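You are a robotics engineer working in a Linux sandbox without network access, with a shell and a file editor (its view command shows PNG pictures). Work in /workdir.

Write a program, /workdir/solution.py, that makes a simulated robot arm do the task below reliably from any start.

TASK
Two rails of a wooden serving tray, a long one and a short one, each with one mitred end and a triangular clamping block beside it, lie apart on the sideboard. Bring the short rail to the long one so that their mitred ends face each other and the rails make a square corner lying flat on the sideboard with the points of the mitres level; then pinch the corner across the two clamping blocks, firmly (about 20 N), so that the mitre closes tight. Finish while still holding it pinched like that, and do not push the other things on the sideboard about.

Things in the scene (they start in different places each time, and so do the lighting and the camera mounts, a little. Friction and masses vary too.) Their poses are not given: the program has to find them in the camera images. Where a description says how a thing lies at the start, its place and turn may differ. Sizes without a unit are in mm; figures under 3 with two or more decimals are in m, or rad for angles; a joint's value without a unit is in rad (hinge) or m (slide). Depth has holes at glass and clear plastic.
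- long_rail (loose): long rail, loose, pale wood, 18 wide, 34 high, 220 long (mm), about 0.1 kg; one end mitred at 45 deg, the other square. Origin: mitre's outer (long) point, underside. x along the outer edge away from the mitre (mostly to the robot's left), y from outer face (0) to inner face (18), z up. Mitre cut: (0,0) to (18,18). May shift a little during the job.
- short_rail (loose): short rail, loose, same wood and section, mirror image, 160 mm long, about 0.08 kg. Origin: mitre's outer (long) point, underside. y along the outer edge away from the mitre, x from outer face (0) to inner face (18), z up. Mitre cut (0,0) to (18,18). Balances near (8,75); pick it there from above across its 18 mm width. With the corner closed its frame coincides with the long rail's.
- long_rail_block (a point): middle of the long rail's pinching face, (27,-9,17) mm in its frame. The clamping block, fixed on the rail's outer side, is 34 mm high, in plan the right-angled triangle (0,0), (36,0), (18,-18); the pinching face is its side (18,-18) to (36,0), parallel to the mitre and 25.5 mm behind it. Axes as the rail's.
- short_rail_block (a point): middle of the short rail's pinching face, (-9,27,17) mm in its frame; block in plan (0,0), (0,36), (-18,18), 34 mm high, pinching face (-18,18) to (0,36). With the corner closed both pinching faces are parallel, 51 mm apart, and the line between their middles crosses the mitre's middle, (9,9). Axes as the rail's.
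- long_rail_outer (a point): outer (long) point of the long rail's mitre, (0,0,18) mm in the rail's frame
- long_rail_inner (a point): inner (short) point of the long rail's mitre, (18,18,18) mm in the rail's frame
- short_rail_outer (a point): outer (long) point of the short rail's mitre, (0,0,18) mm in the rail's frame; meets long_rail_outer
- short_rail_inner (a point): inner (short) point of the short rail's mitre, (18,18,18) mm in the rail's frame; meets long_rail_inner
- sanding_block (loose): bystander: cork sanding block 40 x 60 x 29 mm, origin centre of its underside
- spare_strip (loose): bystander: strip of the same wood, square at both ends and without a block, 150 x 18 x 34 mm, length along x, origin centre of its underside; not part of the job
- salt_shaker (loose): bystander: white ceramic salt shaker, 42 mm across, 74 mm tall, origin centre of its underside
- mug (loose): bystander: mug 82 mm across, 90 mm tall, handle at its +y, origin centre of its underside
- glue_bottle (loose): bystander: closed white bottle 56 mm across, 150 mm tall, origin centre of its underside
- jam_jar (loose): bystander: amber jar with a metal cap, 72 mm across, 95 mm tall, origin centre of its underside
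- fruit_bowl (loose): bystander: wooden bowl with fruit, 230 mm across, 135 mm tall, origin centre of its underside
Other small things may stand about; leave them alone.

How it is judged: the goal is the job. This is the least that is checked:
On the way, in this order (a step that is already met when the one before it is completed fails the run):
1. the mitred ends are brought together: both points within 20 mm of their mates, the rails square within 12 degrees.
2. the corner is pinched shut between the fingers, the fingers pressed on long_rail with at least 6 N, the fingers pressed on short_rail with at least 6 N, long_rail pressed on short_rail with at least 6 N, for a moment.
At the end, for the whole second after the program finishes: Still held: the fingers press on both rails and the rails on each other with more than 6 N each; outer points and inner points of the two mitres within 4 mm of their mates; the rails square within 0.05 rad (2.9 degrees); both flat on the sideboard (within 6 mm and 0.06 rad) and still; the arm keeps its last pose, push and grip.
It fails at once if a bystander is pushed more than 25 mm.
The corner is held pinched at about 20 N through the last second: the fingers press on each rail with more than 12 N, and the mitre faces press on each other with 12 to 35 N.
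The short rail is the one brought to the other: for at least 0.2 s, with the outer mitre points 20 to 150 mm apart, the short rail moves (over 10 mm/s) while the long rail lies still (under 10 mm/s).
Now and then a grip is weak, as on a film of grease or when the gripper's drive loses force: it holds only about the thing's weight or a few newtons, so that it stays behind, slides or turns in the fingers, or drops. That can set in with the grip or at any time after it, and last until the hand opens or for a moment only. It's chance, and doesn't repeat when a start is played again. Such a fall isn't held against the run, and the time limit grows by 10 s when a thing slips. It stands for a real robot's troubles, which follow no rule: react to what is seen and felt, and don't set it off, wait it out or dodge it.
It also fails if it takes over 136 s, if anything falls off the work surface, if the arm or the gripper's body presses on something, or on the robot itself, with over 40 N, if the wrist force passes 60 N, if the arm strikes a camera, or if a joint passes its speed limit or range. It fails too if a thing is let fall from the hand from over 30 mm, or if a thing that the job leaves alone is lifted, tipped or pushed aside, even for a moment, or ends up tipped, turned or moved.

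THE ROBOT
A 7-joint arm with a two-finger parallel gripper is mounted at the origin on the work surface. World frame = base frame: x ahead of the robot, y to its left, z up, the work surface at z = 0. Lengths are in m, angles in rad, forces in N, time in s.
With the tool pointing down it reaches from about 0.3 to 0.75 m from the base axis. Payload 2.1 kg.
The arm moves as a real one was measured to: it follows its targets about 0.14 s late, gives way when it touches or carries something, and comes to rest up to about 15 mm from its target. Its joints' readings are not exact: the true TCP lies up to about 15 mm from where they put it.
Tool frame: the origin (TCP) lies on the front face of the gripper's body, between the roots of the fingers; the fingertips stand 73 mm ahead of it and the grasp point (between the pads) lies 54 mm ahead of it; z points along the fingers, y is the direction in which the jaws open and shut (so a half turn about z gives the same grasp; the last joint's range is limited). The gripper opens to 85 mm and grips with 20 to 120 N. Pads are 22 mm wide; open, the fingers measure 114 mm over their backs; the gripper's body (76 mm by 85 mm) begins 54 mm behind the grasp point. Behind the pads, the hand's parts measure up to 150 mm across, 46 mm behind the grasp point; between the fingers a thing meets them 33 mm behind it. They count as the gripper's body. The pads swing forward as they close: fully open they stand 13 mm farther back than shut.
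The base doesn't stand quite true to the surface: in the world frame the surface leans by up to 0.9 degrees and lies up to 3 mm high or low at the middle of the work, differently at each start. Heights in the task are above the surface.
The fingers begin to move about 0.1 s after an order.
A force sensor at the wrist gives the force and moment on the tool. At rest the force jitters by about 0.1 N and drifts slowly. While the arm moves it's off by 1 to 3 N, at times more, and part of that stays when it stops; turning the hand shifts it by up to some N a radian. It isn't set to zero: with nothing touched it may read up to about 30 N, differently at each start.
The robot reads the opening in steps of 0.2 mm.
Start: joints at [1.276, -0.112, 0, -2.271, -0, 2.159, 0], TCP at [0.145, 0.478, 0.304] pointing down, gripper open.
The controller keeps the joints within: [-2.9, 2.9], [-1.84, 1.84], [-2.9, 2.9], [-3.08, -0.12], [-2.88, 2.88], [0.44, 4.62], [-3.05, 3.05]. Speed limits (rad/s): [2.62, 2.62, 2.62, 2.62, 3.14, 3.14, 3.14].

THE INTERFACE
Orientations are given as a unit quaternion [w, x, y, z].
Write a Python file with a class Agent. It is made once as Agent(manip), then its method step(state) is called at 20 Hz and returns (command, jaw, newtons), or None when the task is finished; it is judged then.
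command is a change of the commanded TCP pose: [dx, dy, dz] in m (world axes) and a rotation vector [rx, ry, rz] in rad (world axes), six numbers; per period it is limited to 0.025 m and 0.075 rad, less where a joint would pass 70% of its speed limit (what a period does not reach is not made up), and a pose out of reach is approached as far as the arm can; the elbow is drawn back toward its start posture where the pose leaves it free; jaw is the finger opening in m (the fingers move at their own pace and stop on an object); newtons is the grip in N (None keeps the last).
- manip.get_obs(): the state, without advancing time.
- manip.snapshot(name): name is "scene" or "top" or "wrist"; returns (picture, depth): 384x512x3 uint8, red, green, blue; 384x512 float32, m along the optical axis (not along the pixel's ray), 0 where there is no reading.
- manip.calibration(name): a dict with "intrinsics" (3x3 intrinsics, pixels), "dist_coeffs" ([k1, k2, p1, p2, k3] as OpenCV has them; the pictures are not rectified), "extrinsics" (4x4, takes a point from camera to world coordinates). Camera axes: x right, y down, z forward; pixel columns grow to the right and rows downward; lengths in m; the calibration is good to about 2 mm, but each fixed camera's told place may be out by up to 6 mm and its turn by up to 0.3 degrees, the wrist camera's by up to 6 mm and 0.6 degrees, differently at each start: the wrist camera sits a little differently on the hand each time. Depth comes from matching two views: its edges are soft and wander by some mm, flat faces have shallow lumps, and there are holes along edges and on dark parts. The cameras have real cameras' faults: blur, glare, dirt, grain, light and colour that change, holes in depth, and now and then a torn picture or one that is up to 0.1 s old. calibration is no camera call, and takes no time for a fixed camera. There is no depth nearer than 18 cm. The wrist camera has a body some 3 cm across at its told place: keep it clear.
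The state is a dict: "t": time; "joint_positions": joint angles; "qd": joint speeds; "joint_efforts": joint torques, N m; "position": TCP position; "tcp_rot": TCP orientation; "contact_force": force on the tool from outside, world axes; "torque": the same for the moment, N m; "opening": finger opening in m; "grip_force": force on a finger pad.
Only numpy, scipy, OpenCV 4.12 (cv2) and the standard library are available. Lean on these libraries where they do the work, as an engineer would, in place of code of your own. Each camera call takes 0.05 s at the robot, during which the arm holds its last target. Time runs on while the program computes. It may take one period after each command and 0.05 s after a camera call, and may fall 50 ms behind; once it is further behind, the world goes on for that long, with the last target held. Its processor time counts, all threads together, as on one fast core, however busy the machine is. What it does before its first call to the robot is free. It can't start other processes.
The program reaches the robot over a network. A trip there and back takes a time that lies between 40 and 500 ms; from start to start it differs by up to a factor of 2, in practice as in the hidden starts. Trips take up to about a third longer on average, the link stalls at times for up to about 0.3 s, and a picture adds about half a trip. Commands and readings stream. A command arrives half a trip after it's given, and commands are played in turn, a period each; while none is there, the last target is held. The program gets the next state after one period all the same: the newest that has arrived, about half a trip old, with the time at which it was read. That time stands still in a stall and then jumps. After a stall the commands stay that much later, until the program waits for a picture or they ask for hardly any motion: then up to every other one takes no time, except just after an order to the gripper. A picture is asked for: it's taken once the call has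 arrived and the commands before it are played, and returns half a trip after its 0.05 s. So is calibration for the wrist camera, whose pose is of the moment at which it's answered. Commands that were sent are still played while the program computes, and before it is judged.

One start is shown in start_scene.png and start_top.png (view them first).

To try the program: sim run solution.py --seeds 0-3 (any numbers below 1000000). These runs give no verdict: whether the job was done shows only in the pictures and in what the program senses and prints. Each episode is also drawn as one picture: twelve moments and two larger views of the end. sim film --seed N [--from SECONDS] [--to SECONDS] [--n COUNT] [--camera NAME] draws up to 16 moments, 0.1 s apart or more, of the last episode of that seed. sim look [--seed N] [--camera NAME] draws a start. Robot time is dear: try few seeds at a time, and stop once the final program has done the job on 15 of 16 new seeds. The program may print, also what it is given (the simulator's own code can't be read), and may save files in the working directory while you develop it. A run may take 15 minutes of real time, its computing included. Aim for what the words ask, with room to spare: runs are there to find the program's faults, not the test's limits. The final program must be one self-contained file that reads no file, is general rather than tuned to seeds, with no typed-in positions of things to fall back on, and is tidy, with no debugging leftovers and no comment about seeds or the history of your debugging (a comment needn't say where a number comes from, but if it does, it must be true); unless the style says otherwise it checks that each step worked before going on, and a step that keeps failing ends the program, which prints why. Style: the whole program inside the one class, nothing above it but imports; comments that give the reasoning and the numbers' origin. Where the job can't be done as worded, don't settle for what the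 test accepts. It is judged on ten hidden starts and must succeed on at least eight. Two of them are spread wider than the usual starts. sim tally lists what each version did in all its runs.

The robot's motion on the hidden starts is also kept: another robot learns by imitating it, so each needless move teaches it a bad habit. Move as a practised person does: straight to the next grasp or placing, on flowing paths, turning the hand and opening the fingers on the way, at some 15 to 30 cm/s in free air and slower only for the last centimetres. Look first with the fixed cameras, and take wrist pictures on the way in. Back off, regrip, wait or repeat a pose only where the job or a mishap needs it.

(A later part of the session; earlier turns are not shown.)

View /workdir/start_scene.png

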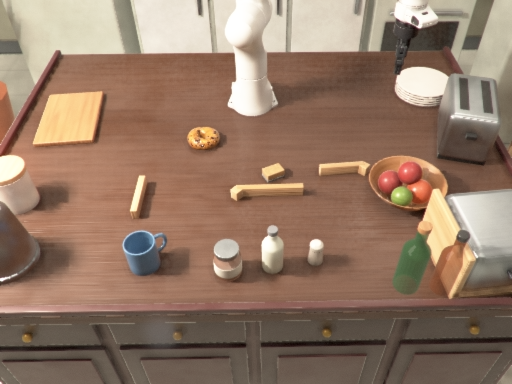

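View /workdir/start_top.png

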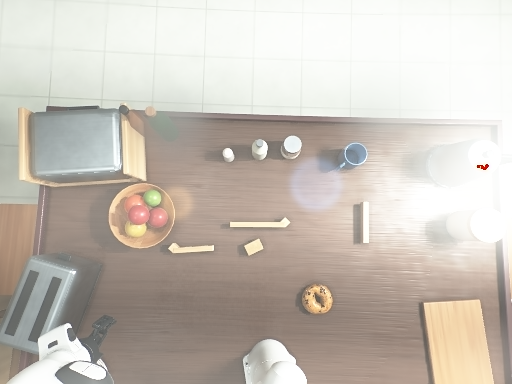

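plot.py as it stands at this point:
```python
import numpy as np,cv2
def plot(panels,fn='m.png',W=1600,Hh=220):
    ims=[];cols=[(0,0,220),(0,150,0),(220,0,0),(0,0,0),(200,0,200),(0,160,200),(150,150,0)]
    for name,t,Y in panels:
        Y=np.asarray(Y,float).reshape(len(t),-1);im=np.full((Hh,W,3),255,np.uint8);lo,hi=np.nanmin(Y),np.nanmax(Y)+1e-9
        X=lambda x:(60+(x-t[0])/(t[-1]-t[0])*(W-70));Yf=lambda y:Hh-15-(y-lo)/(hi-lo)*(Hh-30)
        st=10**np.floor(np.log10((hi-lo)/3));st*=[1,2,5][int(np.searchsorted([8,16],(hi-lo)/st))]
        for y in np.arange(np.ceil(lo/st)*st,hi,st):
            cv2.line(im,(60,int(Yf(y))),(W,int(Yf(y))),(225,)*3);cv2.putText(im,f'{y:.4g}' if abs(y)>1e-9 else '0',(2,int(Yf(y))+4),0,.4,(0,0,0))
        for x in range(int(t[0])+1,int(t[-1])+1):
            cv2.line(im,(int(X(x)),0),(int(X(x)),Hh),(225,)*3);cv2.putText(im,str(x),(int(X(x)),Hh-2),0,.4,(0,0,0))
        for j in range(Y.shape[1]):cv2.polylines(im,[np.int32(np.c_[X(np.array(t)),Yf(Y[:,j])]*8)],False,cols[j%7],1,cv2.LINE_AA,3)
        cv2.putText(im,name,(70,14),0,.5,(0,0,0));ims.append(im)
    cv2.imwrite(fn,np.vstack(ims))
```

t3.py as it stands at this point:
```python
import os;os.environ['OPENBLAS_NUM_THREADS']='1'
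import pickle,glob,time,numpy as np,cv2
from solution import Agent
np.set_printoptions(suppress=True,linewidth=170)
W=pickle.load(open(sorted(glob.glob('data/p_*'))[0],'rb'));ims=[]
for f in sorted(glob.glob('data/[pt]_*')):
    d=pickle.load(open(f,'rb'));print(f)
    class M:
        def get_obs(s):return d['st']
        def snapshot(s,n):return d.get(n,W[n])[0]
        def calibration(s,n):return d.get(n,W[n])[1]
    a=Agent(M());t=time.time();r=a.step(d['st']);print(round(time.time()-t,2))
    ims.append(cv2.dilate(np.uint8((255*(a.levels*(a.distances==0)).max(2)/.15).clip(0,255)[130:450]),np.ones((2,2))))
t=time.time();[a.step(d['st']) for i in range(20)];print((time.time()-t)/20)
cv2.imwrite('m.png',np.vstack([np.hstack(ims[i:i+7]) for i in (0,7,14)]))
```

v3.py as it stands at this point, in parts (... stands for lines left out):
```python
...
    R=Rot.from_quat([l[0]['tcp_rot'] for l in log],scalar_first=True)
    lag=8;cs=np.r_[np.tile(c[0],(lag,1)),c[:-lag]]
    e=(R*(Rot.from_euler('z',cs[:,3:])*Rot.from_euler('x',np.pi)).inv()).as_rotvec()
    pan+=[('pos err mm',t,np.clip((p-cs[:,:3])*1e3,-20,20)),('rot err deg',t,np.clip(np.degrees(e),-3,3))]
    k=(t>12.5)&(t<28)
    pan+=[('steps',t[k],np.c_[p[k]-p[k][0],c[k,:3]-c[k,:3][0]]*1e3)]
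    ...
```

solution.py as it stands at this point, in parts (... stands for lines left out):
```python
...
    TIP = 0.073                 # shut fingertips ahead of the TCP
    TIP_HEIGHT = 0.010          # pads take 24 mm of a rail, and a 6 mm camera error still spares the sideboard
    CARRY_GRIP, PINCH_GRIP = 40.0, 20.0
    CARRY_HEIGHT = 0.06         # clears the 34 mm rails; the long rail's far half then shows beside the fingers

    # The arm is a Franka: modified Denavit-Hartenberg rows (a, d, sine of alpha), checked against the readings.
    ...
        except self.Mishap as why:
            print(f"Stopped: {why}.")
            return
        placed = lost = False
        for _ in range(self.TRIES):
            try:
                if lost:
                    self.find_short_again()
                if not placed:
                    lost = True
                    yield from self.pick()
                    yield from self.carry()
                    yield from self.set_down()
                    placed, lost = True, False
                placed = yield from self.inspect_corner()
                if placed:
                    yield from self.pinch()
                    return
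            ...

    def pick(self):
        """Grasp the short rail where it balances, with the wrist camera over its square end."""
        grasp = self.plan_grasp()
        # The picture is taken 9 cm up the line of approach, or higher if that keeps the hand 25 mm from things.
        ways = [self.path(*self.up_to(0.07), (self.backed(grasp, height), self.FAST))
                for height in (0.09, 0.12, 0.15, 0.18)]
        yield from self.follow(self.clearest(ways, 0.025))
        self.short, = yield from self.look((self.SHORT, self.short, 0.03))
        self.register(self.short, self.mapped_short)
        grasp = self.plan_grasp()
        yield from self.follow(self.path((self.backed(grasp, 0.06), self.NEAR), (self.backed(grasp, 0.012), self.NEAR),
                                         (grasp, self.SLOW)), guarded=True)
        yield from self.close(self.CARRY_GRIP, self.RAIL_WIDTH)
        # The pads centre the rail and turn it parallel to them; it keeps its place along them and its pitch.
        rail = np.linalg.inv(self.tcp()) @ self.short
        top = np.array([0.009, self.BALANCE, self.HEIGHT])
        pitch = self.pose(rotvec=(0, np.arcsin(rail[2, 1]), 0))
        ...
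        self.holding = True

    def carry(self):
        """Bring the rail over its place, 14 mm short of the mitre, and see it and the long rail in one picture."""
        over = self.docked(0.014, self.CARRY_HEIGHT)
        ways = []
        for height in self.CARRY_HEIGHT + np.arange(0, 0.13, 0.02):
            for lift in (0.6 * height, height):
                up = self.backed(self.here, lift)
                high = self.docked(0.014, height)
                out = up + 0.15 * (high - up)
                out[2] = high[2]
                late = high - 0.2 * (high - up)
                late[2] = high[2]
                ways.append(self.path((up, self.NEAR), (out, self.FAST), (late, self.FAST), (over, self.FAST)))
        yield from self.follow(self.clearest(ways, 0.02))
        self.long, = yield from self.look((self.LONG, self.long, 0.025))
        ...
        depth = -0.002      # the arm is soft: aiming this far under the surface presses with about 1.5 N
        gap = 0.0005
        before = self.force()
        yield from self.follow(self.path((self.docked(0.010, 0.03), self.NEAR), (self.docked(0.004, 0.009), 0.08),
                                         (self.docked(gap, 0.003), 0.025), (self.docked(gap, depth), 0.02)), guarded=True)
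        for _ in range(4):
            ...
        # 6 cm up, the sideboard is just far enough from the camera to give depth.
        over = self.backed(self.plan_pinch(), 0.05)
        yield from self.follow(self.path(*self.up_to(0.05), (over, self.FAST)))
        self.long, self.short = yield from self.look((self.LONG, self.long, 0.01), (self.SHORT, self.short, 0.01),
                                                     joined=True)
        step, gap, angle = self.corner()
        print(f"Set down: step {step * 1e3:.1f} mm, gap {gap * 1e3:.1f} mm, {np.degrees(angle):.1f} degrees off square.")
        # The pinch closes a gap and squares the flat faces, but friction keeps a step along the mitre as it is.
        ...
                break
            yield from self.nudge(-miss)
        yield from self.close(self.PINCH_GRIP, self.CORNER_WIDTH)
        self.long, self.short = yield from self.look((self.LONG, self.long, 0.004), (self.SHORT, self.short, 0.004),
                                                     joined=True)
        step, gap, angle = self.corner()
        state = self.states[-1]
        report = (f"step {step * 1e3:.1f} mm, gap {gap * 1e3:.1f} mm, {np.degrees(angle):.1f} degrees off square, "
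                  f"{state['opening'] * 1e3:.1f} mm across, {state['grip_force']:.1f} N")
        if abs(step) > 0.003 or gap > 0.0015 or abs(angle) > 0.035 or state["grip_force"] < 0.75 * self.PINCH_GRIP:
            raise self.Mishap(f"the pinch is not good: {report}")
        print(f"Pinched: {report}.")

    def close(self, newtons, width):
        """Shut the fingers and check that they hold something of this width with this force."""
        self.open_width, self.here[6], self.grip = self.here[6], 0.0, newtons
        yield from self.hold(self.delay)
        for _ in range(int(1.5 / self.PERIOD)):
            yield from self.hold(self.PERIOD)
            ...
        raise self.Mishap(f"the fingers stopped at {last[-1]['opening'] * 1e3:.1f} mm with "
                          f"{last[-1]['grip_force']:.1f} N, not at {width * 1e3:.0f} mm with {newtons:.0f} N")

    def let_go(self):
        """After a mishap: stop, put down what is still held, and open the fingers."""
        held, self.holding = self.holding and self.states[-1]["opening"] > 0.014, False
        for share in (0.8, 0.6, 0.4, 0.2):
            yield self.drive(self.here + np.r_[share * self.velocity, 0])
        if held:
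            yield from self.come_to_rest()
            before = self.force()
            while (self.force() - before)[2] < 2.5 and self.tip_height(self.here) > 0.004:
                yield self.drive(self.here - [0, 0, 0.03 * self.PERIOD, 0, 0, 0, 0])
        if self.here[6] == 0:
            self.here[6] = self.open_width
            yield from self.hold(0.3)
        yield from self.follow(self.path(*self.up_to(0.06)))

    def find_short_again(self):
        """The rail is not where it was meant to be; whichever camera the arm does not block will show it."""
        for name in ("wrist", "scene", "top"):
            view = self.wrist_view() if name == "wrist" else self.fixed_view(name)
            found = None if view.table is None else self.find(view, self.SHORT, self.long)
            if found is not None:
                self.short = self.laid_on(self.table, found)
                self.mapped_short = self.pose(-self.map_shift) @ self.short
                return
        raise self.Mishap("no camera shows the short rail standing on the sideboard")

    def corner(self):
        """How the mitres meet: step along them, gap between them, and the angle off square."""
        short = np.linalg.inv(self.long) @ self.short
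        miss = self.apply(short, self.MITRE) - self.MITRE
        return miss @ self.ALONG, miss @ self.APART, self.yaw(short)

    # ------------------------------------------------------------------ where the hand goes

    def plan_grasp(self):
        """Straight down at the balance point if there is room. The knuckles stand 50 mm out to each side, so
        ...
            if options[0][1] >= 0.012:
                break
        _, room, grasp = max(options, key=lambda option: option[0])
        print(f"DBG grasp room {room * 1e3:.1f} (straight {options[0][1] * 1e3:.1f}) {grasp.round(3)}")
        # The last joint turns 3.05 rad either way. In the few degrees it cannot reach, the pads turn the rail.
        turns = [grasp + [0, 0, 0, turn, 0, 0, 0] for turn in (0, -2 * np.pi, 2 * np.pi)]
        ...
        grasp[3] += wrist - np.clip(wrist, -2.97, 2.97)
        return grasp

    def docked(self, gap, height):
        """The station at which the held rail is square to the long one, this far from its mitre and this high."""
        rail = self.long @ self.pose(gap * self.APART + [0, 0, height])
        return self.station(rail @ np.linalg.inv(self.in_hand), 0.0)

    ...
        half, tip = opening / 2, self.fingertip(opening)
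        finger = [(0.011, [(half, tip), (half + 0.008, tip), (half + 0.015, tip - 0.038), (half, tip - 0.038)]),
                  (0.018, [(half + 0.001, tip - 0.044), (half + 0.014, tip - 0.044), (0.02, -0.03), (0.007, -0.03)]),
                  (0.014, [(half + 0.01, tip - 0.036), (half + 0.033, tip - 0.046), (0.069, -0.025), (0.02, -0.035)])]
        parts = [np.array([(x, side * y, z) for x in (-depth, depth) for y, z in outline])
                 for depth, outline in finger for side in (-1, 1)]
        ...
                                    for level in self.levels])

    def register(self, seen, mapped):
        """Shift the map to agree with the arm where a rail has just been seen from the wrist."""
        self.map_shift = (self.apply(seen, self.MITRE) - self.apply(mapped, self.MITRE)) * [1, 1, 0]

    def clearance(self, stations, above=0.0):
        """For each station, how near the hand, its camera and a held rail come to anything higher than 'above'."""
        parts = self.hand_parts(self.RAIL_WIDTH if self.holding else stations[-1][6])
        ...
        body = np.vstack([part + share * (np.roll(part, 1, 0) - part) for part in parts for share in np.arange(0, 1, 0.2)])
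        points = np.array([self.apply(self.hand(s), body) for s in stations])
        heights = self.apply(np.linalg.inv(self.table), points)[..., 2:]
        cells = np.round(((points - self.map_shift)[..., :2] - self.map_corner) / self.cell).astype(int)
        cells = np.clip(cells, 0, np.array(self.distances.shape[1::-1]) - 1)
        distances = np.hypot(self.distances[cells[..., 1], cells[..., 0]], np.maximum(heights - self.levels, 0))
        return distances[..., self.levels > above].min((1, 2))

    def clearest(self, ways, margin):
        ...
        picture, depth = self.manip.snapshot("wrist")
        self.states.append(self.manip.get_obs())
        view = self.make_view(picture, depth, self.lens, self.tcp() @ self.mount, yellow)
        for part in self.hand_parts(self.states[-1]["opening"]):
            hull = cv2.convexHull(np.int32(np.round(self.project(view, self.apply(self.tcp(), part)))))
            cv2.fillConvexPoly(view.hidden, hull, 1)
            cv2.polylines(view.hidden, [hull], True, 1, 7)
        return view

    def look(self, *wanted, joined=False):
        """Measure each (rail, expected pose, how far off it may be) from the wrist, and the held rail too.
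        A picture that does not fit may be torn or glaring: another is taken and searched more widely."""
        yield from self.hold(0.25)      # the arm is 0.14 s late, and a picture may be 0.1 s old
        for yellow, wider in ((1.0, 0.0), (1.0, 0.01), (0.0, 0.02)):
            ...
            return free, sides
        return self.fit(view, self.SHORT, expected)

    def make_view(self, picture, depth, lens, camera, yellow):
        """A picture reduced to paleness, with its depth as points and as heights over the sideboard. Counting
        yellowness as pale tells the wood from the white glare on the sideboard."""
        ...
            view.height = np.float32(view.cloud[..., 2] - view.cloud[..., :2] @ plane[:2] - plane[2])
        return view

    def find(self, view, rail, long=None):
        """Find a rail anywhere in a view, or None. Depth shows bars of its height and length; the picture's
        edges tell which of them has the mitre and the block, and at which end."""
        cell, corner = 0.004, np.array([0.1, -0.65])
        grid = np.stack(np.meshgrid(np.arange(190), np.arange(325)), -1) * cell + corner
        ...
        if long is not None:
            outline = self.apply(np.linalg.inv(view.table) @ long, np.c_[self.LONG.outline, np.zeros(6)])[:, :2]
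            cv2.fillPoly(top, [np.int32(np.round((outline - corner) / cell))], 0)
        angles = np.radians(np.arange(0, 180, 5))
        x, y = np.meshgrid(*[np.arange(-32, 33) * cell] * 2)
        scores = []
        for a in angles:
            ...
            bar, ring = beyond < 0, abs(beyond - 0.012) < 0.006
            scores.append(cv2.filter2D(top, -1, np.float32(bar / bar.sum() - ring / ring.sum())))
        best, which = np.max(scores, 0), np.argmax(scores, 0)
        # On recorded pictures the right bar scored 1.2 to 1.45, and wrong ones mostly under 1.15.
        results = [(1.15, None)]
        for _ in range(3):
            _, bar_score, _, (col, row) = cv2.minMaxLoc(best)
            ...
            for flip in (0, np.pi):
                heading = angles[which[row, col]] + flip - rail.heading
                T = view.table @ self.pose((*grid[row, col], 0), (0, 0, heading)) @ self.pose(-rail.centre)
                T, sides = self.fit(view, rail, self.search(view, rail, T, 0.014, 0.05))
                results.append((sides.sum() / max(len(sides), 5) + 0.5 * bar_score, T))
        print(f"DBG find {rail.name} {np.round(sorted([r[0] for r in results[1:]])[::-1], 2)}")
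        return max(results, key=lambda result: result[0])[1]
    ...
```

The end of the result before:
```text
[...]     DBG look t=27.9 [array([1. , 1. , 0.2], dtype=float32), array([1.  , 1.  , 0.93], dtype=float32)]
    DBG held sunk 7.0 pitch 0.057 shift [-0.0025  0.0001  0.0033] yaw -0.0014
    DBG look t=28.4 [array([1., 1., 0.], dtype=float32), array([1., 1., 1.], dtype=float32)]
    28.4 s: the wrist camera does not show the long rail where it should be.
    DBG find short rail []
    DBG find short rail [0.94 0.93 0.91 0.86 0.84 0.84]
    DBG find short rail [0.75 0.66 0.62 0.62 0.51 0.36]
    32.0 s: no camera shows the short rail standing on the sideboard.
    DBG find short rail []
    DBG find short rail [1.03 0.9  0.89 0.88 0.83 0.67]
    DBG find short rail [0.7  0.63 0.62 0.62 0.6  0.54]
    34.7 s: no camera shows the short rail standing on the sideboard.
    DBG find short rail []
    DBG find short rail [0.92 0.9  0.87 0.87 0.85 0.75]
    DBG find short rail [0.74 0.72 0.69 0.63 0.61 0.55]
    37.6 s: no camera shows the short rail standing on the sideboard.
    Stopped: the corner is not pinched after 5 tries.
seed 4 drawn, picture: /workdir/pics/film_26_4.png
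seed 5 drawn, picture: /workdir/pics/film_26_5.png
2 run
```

View /workdir/pics/film_26_4.png

```bash
cd /workdir; cat > show.py <<'E'
import pickle,sys,numpy as np,cv2
from solution import Agent
a=Agent(None);rows=[]
for arg in sys.argv[1:]:
    seed,*idx=arg.split(':');log,pics,fits=pickle.load(open(f'data/r_{seed}.pkl','rb'))
    for i in (map(int,idx[0].split(',')) if idx else range(1,len(pics))):
        p,d,lens,cam,y,hid,st,n=pics[i];v=a.make_view(p,d,lens,cam,y);b=cv2.resize(p[...,::-1],None,fx=1.5,fy=1.5,interpolation=cv2.INTER_CUBIC)
        cs,_=cv2.findContours(cv2.resize(hid,None,fx=1.5,fy=1.5),cv2.RETR_LIST,cv2.CHAIN_APPROX_NONE);cv2.drawContours(b,cs,-1,(255,200,0),1)
        last={f[1]:f for f in fits if f[0]==i}
        for name,f in last.items():
            r=a.LONG if name[0]=='l' else a.SHORT
            q=a.project(v,a.apply(f[4][0],np.c_[r.outline,np.full(6,.034)]))*1.5+.25;cv2.polylines(b,[np.int32(q*8)],True,(255,0,0),1,cv2.LINE_AA,3)
        cv2.putText(b,f'{seed}:{i} t={st["t"]:.1f}',(5,20),0,.7,(0,255,255),2);rows.append(b[:480])
rows+=[rows[0]*0]*(-len(rows)%2)
cv2.imwrite('m.png',np.vstack([np.hstack(rows[i:i+2]) for i in range(0,len(rows),2)]))
E
python3 show.py 4 5:2,5,6,7
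```

View /workdir/m.png

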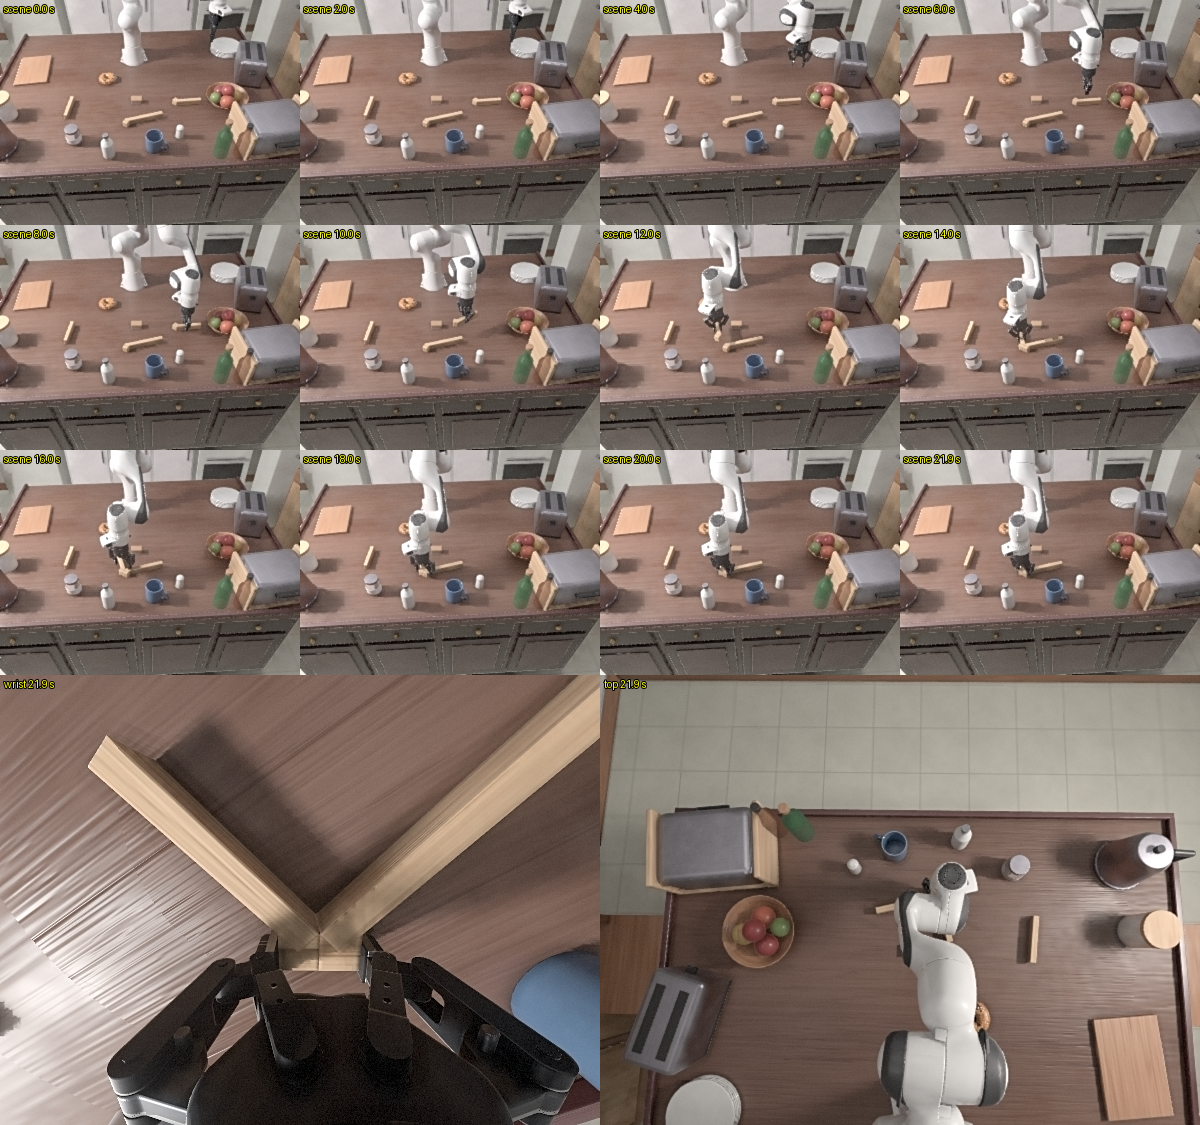

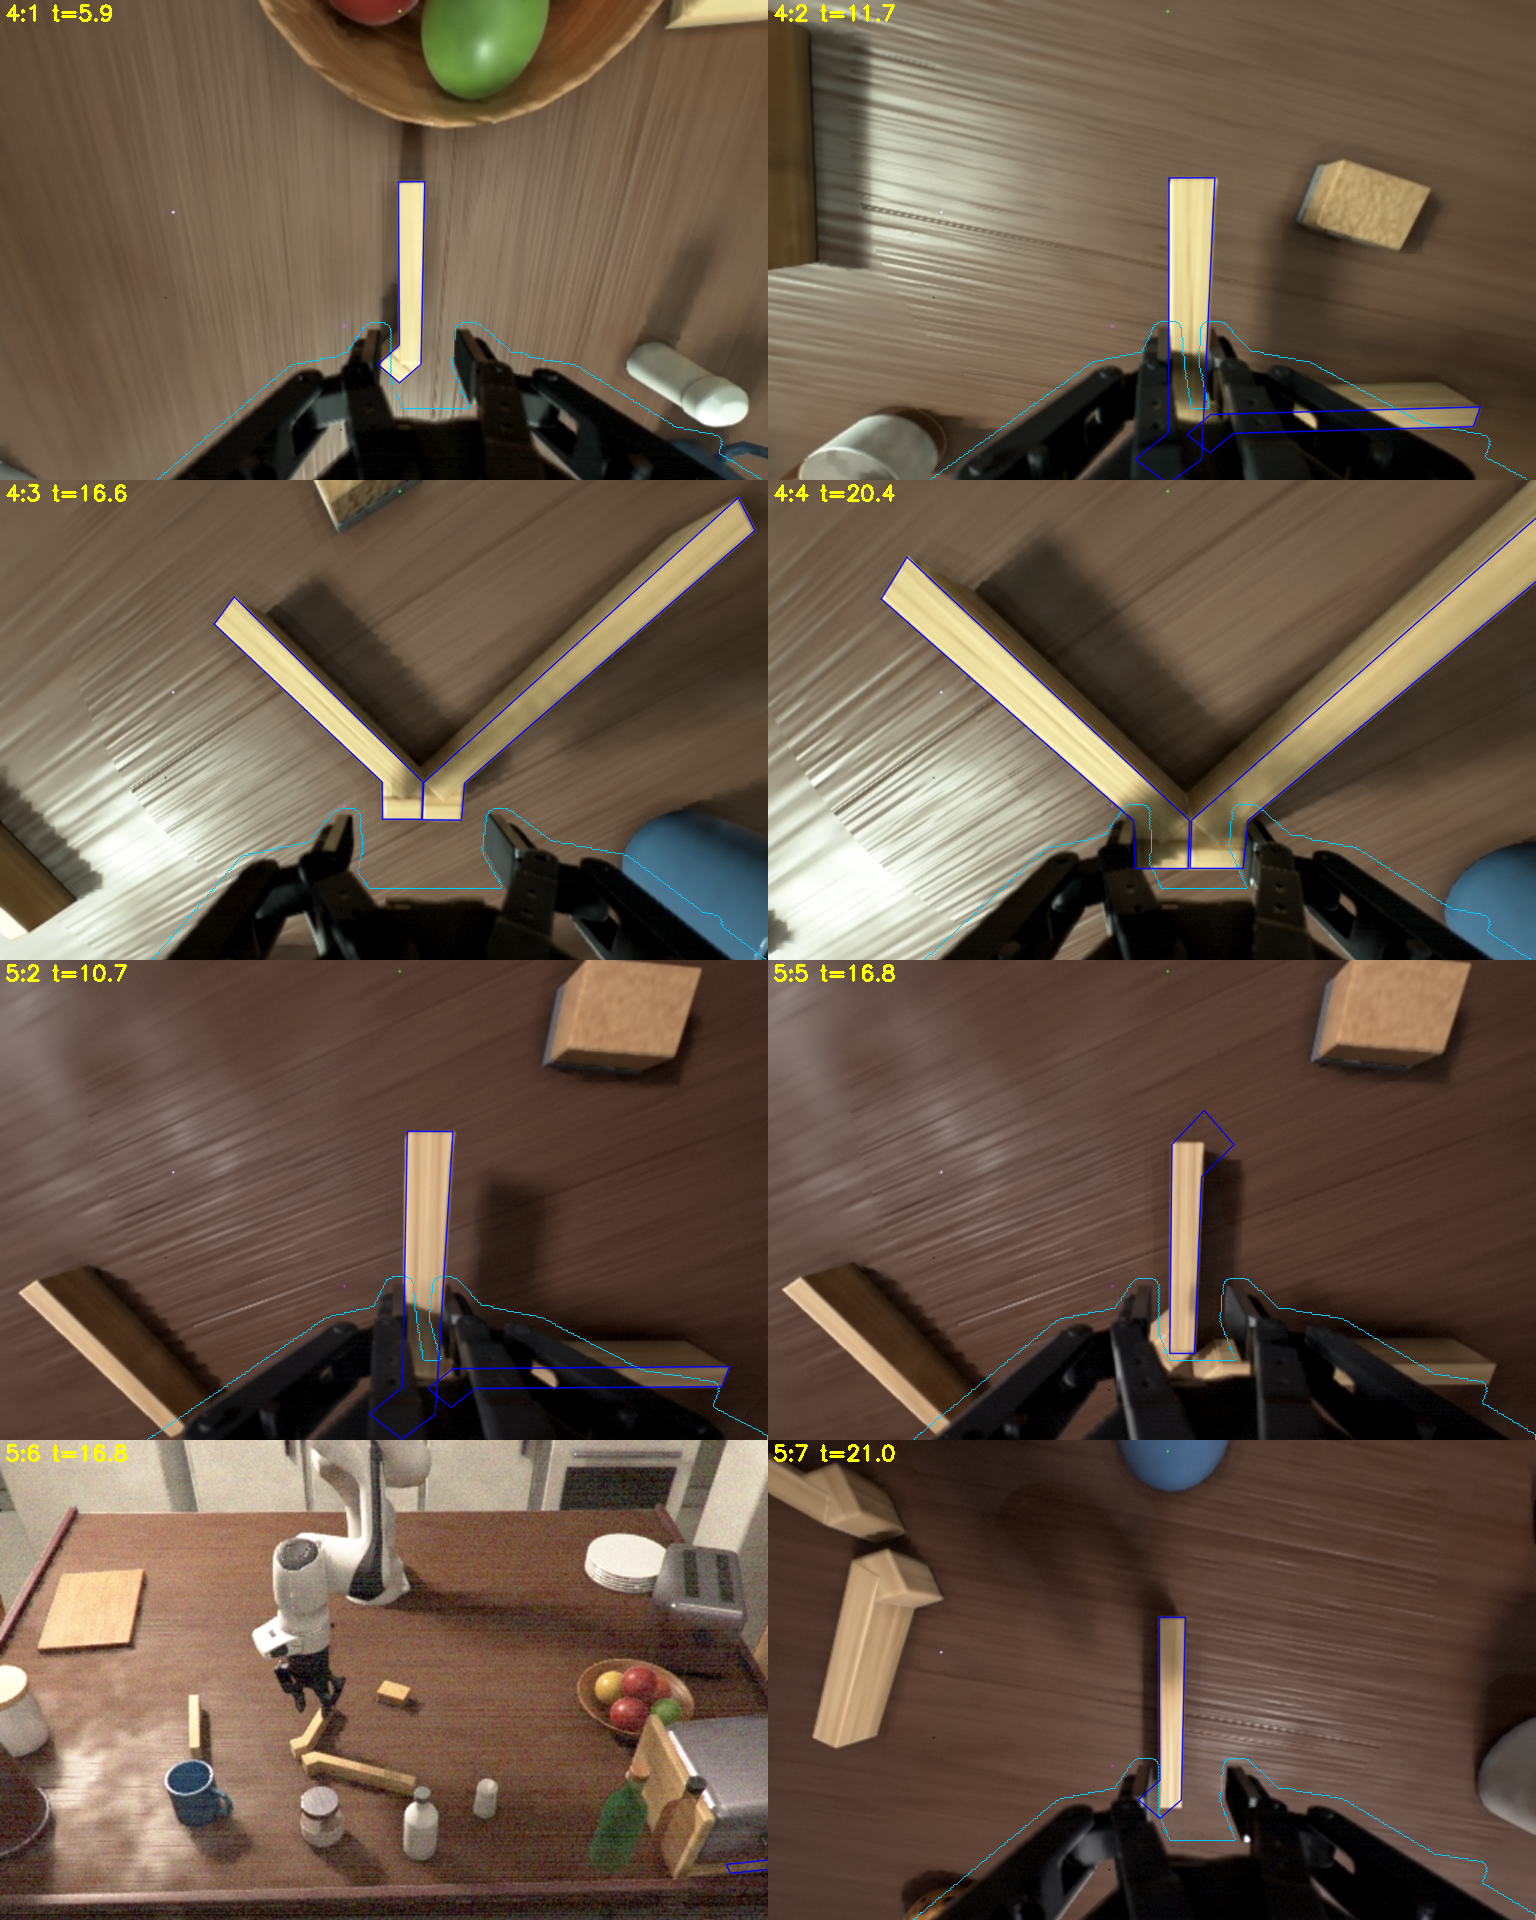

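```bash
cd /workdir; python3 - <<'E'
s=open('solution.py').read()
def rep(a,b,n=1):
    global s
    assert s.count(a)>=1,a
    s=s.replace(a,b)
rep("CARRY_HEIGHT = 0.06         # clears the 34 mm rails; the long rail's far half then shows beside the fingers",
    "CARRY_HEIGHT = 0.06         # of the rail's underside: 26 mm over the other rail and the sanding block")
# job loop
rep("""        placed = lost = False
        for _ in range(self.TRIES):
            try:
                if lost:
                    self.find_short_again()
                if not placed:
                    lost = True
                    yield from self.pick()
                    yield from self.carry()
                    yield from self.set_down()
                    placed, lost = True, False
                placed = yield from self.inspect_corner()
""","""        placed = False
        for _ in range(self.TRIES):
            try:
                if self.short is None:
                    placed = False
                    yield from self.find_short_again()
                if not placed:
                    yield from self.pick()
                    yield from self.carry()
                    yield from self.set_down()
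                placed = yield from self.inspect_corner()
""")
rep("""        grasp = self.plan_grasp()
        # The picture is taken 9 cm up the line of approach, or higher if that keeps the hand 25 mm from things.
        ways = [self.path(*self.up_to(0.07), (self.backed(grasp, height), self.FAST))
                for height in (0.09, 0.12, 0.15, 0.18)]
        yield from self.follow(self.clearest(ways, 0.025))
        self.short, = yield from self.look((self.SHORT, self.short, 0.03))
""","""        # The picture is taken 9 cm up the line of approach, or higher if that keeps the hand 25 mm from things.
        # The fingers stay wide until then, so that the mitre and block show between them and prove the rail.
        wide = np.r_[self.plan_grasp()[:6], 0.085]
        ways = [self.path(*self.up_to(0.07), (self.backed(wide, height), self.FAST))
                for height in (0.09, 0.12, 0.15, 0.18)]
        yield from self.follow(self.clearest(ways, 0.025))
        expected, self.short = self.short, None
        self.short, = yield from self.look((self.SHORT, expected, 0.03), sides=5)
""")
rep("""        yield from self.close(self.CARRY_GRIP, self.RAIL_WIDTH)
""","""        yield from self.close(self.CARRY_GRIP, self.RAIL_WIDTH)
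""")
rep('''        """Bring the rail over its place, 14 mm short of the mitre, and see it and the long rail in one picture."""
        over = self.docked(0.014, self.CARRY_HEIGHT)
''','''        """Bring the rail over its place and see it and the long rail in one picture. The hand hides the mitres,
        but both square ends show: from 7 cm up and a little toward the outer point, the long rail's far half
        stands clear of the knuckles."""
        over = self.docked(0.014, 0.07, step=-0.014)
''')
rep("high = self.docked(0.014, height)","high = self.docked(0.014, height, step=-0.014)")
rep("""                late[2] = high[2]
""","""                late[2] = high[2]
""")
rep('''    def docked(self, gap, height):
        """The station at which the held rail is square to the long one, this far from its mitre and this high."""
        rail = self.long @ self.pose(gap * self.APART + [0, 0, height])''','''    def docked(self, gap, height, step=0.0):
        """The station at which the held rail is square to the long one, this far from its mitre and this high."""
        rail = self.long @ self.pose(gap * self.APART + step * self.ALONG + [0, 0, height])''')
rep("(self.docked(0.010, 0.03), self.NEAR)","(self.docked(0.010, 0.03, step=-0.003), self.NEAR)")
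rep("""        self.long, self.short = yield from self.look((self.LONG, self.long, 0.01), (self.SHORT, self.short, 0.01),
                                                     joined=True)
""","""        expected, self.short = self.short, None
        self.long, self.short = yield from self.look((self.LONG, self.long, 0.01), (self.SHORT, expected, 0.01),
                                                     sides=4, joined=True)
""")
i=s.index("        self.long, self.short = yield from self.look((self.LONG, self.long, 0.004)");j=s.index("    def close(")
s=s[:i]+'''        try:
            self.long, self.short = yield from self.look((self.LONG, self.long, 0.004), (self.SHORT, self.short, 0.004),
                                                         joined=True)
        except self.Mishap:
            print("The fingers' shadow hides the pinched corner; going by the picture before the pinch.")
        step, _, angle = self.corner()
        opening, force = self.states[-1]["opening"], self.states[-1]["grip_force"]
        report = (f"step {step * 1e3:.1f} mm, {np.degrees(angle):.1f} degrees off square, "
                  f"{opening * 1e3:.1f} mm across, {force:.1f} N")
        if abs(step) > 0.003 or abs(angle) > 0.035 or opening > self.CORNER_WIDTH + 0.001 or force < 0.75 * self.PINCH_GRIP:
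            raise self.Mishap(f"the pinch is not good: {report}")
        print(f"Pinched: {report}.")

'''+s[j:]
i=s.index("    def let_go(");j=s.index("    def corner(")
s=s[:i]+'''    def let_go(self):
        """After a mishap: ease to a stop, put down what is still held, open the fingers and draw them clear."""
        carried, self.holding = self.holding, False
        velocity = self.velocity
        for share in (0.8, 0.6, 0.4, 0.2):
            yield self.drive(self.here + np.r_[share * velocity, 0])
        if carried:
            self.short = None
        if carried and self.states[-1]["opening"] > self.RAIL_WIDTH - 0.004:
            yield from self.come_to_rest()
            before = self.force()
            while (self.force() - before)[2] < 2.5 and self.tip_height(self.here) > self.TIP_HEIGHT - 0.004:
                yield self.drive(self.here - [0, 0, 0.03 * self.PERIOD, 0, 0, 0, 0])
            self.short = self.laid_on(self.table, self.hand(self.here) @ self.in_hand)
        if self.here[6] == 0:
            self.here[6] = self.open_width
            yield from self.hold(0.3)
        yield from self.follow(self.path(*self.up_to(0.06)))

    def find_short_again(self):
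        """The short rail is not where it should be. It is the one bar that is not on the map of things that
        stay put. If the arm hides it from the fixed cameras, the wrist camera looks from higher up."""
        for name in ("scene", "top", "wrist"):
            if name == "wrist":
                yield from self.follow(self.path(*self.up_to(0.2)))
                yield from self.hold(0.25)
            view = self.wrist_view() if name == "wrist" else self.fixed_view(name)
            found = None if view.table is None else self.find(view, self.SHORT, self.long, new=True)
            if found is not None:
                self.short = self.laid_on(self.table, found)
                return
        raise self.Mishap("no camera shows the short rail standing on the sideboard")

'''+s[j:]
rep("""        self.register(self.short, self.mapped_short)
""","""        self.register(self.short, self.mapped_short)
""")
rep('''        """Shift the map to agree with the arm where a rail has just been seen from the wrist."""
        self.map_shift = (self.apply(seen, self.MITRE) - self.apply(mapped, self.MITRE)) * [1, 1, 0]
''','''        """Shift the map to agree with the arm, by a rail seen from the wrist that has not moved since mapping."""
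        shift = (self.apply(seen, self.MITRE) - self.apply(mapped, self.MITRE)) * [1, 1, 0]
        if np.linalg.norm(shift) < 0.03 and mapped[:3, 0] @ seen[:3, 0] > np.cos(0.04):
            self.map_shift = shift
''')
rep("(0.014, [(half + 0.01, tip - 0.036)","(0.012, [(half + 0.01, tip - 0.036)")
rep("""        cells = np.round(((points - self.map_shift)[..., :2] - self.map_corner) / self.cell).astype(int)
        cells = np.clip(cells, 0, np.array(self.distances.shape[1::-1]) - 1)
        distances = np.hypot(self.distances[cells[..., 1], cells[..., 0]], np.maximum(heights - self.levels, 0))
""","""        distances = np.hypot(self.mapped_distances(points - self.map_shift), np.maximum(heights - self.levels, 0))
""")
rep("    def clearance(self",'''    def mapped_distances(self, points):
        cells = np.round((points[..., :2] - self.map_corner) / self.cell).astype(int)
        cells = np.clip(cells, 0, np.array(self.distances.shape[1::-1]) - 1)
        return self.distances[cells[..., 1], cells[..., 0]]

    def clearance(self''')
rep("""        for part in self.hand_parts(self.states[-1]["opening"]):
            hull = cv2.convexHull(np.int32(np.round(self.project(view, self.apply(self.tcp(), part)))))
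            cv2.fillConvexPoly(view.hidden, hull, 1)
            cv2.polylines(view.hidden, [hull], True, 1, 7)
        return view
""","""        for part in self.hand_parts(self.states[-1]["opening"]):
            self.hide(view, self.apply(self.tcp(), part))
        return view

    def hide(self, view, corners):
        hull = cv2.convexHull(np.int32(np.round(self.project(view, corners))))
        cv2.fillConvexPoly(view.hidden, hull, 1)
        cv2.polylines(view.hidden, [hull], True, 1, 7)
""")
i=s.index("    def look(");j=s.index("    def make_view(")
s=s[:i]+'''    def look(self, *wanted, sides=3, joined=False):
        """Measure each (rail, expected pose, how far off it may be) from the wrist, and the held rail too.
        Three sides, two along a rail and one across it, are the least that fix its pose. A picture that
        does not fit may be torn or glaring: another is taken and searched more widely."""
        yield from self.hold(0.25)      # the arm is 0.14 s late, and a picture may be 0.1 s old
        for yellow, wider in ((1.0, 0.0), (1.0, 0.01), (0.0, 0.02)):
            view = self.wrist_view(yellow)
            self.check_hold()
            if view.table is not None:
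                self.table = view.table
            found = []
            if self.holding:
                found.append((self.SHORT, *self.fit_held(view)))
                self.hide(view, self.apply(found[0][1], np.c_[self.SHORT.outline, np.full(6, self.HEIGHT)]))
            for rail, expected, reach in wanted:
                T = self.search(view, rail, self.laid_on(self.table, expected), reach + wider, 0.05 + 5 * wider, joined)
                found.append((rail, *self.fit(view, rail, T, joined=joined)))
            print(f"DBG look t={self.states[-1]['t']:.1f} {[[round(float(x), 2) for x in f[2]] for f in found]}")
            missing = [rail.name for rail, _, shares in found if (shares > 0.6).sum() < sides or shares.mean() < 0.7]
            if not missing:
                if self.holding:
                    self.in_hand = np.linalg.inv(self.tcp()) @ found.pop(0)[1]
                return [T for _, T, _ in found]
        raise self.Mishap(f"the wrist camera does not show the {missing[0]} where it should be")

    def fit_held(self, view):
        """The held rail's pose. Its height and pitch show only faintly, in its width, so they are taken from
        the grasp unless the picture clearly says that it has slid or turned."""
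        expected = self.search(view, self.SHORT, self.tcp() @ self.in_hand, 0.012, 0.0)
        free, shares = self.fit(view, self.SHORT, expected, lift=0.01, pitch=0.15)
        change = np.linalg.inv(expected) @ free
        sunk = self.apply(change, [0.009, self.BALANCE, self.HEIGHT])[2] - self.HEIGHT
        print(f"DBG held sunk {sunk * 1e3:.1f} pitch {change[2, 1]:.3f} grip pt {(1e3 * self.apply(np.linalg.inv(self.tcp()) @ free, [0.009, self.BALANCE, self.HEIGHT])).round(1)} yaw {self.yaw(change):.4f}")
        if abs(sunk) > 0.004 or abs(change[2, 1]) > 0.05:
            return free, shares
        return self.fit(view, self.SHORT, expected)

'''+s[j:]
rep('''    def find(self, view, rail, long=None):
        """Find a rail anywhere in a view, or None. Depth shows bars of its height and length; the picture's
        edges tell which of them has the mitre and the block, and at which end."""''','''    def find(self, view, rail, long=None, new=False):
        """Find a rail anywhere in a view (not on the long rail; if 'new', not on anything mapped), or None.
        Depth shows bars of its size; the picture's edges tell which has the mitre and block, and at which end."""''')
rep("""        angles = np.radians(np.arange(0, 180, 5))
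""","""        if new:
            top[self.mapped_distances(grid)[..., 0] < 0.015] = 0
        angles = np.radians(np.arange(0, 180, 5))
""")
rep("""        # On recorded pictures the right bar scored 1.2 to 1.45, and wrong ones mostly under 1.15.
        results = [(1.15, None)]""","""        # On recorded top pictures the right bar scored 1.3 to 1.45, and the spare strip 1.1 to 1.2. A new bar
        # has no such rival, and may be partly hidden.
        results = [(1.0 if new else 1.2, None)]""")
rep("T, sides = self.fit(view, rail, self.search(view, rail, T, 0.014, 0.05))\n                results.append((sides.sum() / max(len(sides), 5)","T, shares = self.fit(view, rail, self.search(view, rail, T, 0.03 if new else 0.014, 0.05))\n                results.append((shares.sum() / max(len(shares), 5)")
rep("{grasp.round(3)}","{[round(float(x),3) for x in grasp]}")
open('solution.py','w').write(s)
E
cat > trk.py <<'E'
import pickle,sys,numpy as np
from solution import *
from plot import plot
a=Agent(None);log,pics,fits=pickle.load(open(f'data/r_{sys.argv[1]}.pkl','rb'))
t=np.array([l[0]['t'] for l in log]);here=np.array([l[1] for l in log]);M=[]
for l in log: a.states.append(l[0]);M.append(a.station(a.tcp(),l[0]['opening']))
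M=np.array(M);lag=float(sys.argv[2]) if len(sys.argv)>2 else .5
H=np.array([np.interp(t-lag,t,c) for c in here.T]).T;F=np.array([l[0]['contact_force'] for l in log])
Ms=np.array([np.interp(t-.2,t,c) for c in M.T]).T
plot([('err',t,np.clip((M-H)[:,:3]*1e3,-8,8)),('z',t,np.clip(np.c_[M[:,2],H[:,2]]*1e3,-9,130)),('speed',t,np.linalg.norm(M-Ms,axis=1,ord=2)*0+np.linalg.norm((M-Ms)[:,:3],axis=1)/.2),
 ('rot err deg',t,np.clip(np.degrees((M-H+np.pi)[:,3:6]%(2*np.pi)-np.pi),-2,2)),('F',t,F-F[0]),('open, grip',t,np.c_[M[:,6]*1e3,[l[0]['grip_force'] for l in log]]),('q7',t,[l[0]['joint_positions'][6] for l in log])],'m2.png')
E
python3 trk.py 4; python3 t3.py | grep find | paste - - | cut -c1-120
```

View /workdir/m2.png

```text
DBG find long rail [1.41 0.96 0.83 0.79 0.75 0.68]	DBG find short rail [1.44 1.12 1.09 1.06 0.79 0.77]
DBG find long rail [1.44 1.06 0.77 0.77 0.66 0.63]	DBG find short rail [1.41 1.13 1.1  1.06 0.85 0.76]
DBG find long rail [1.42 1.   0.78 0.74 0.72 0.68]	DBG find short rail [1.33 1.19 1.01 1.   0.8  0.66]
DBG find long rail [1.44 0.91 0.8  0.76 0.75 0.75]	DBG find short rail [1.4  1.08 1.08 0.96 0.9  0.82]
DBG find long rail [1.45 1.02 0.8  0.74 0.71 0.7 ]	DBG find short rail [1.44 1.13 1.12 1.02 0.67 0.62]
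DBG find long rail [1.43 0.97 0.81 0.8  0.77 0.61]	DBG find short rail [1.41 1.16 1.14 1.07 0.76 0.72]
DBG find long rail [1.42 1.04 0.77 0.73 0.67 0.66]	DBG find short rail [1.43 1.16 1.11 1.04 0.88 0.75]
DBG find long rail [1.42 1.03 0.73 0.67 0.66 0.66]	DBG find short rail [1.45 1.1  1.03 1.01 0.66 0.57]
DBG find long rail [1.15 0.91 0.72 0.71 0.55 0.51]	DBG find long rail [1.15 0.91 0.72 0.71 0.55 0.51]
DBG find long rail [1.36 1.03 0.9  0.9  0.78 0.77]	DBG find short rail [1.44 1.12 1.11 0.98 0.87 0.84]
DBG find long rail [1.43 1.02 0.85 0.75 0.75 0.73]	DBG find short rail [1.31 1.2  1.14 0.86 0.57 0.55]
DBG find long rail [1.41 0.87 0.84 0.79 0.75 0.75]	DBG find short rail [1.45 1.12 1.04 1.03 0.77 0.72]
DBG find long rail [1.42 0.91 0.72 0.72 0.66 0.64]	DBG find short rail [1.42 1.09 1.08 1.08 0.77 0.7 ]
DBG find long rail [1.43 1.02 0.79 0.69 0.68 0.64]	DBG find short rail [1.41 1.09 1.   0.93 0.83 0.69]
DBG find long rail [1.42 1.02 0.68 0.64 0.64 0.61]	DBG find short rail [1.42 1.1  0.95 0.93 0.72 0.66]
DBG find long rail [1.45 1.1  0.74 0.67 0.67 0.66]	DBG find short rail [1.44 1.14 1.04 0.97 0.83 0.82]
DBG find long rail [1.43 1.01 0.79 0.73 0.71 0.64]	DBG find short rail [1.44 1.14 1.14 0.98 0.76 0.65]
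DBG find long rail [1.44 0.99 0.7  0.64 0.64 0.62]	DBG find short rail [1.4  1.13 1.09 0.98 0.81 0.8 ]
DBG find long rail [1.4  0.95 0.91 0.79 0.78 0.67]	DBG find short rail [1.42 1.12 1.11 0.94 0.86 0.85]
DBG find long rail [1.38 0.94 0.77 0.73 0.71 0.68]	DBG find short rail [1.43 1.13 1.07 0.96 0.87 0.58]
DBG find long rail [1.46 1.04 0.79 0.71 0.64 0.59]	DBG find short rail [1.46 1.08 1.04 1.02 0.81 0.72]
DBG find long rail [1.44 1.04 0.81 0.79 0.72 0.66]	DBG find short rail [1.41 1.13 1.12 0.97 0.74 0.64]
DBG find long rail [1.43 0.99 0.69 0.64 0.64 0.63]	DBG find short rail [1.42 1.14 1.1  0.95 0.81 0.68]
```

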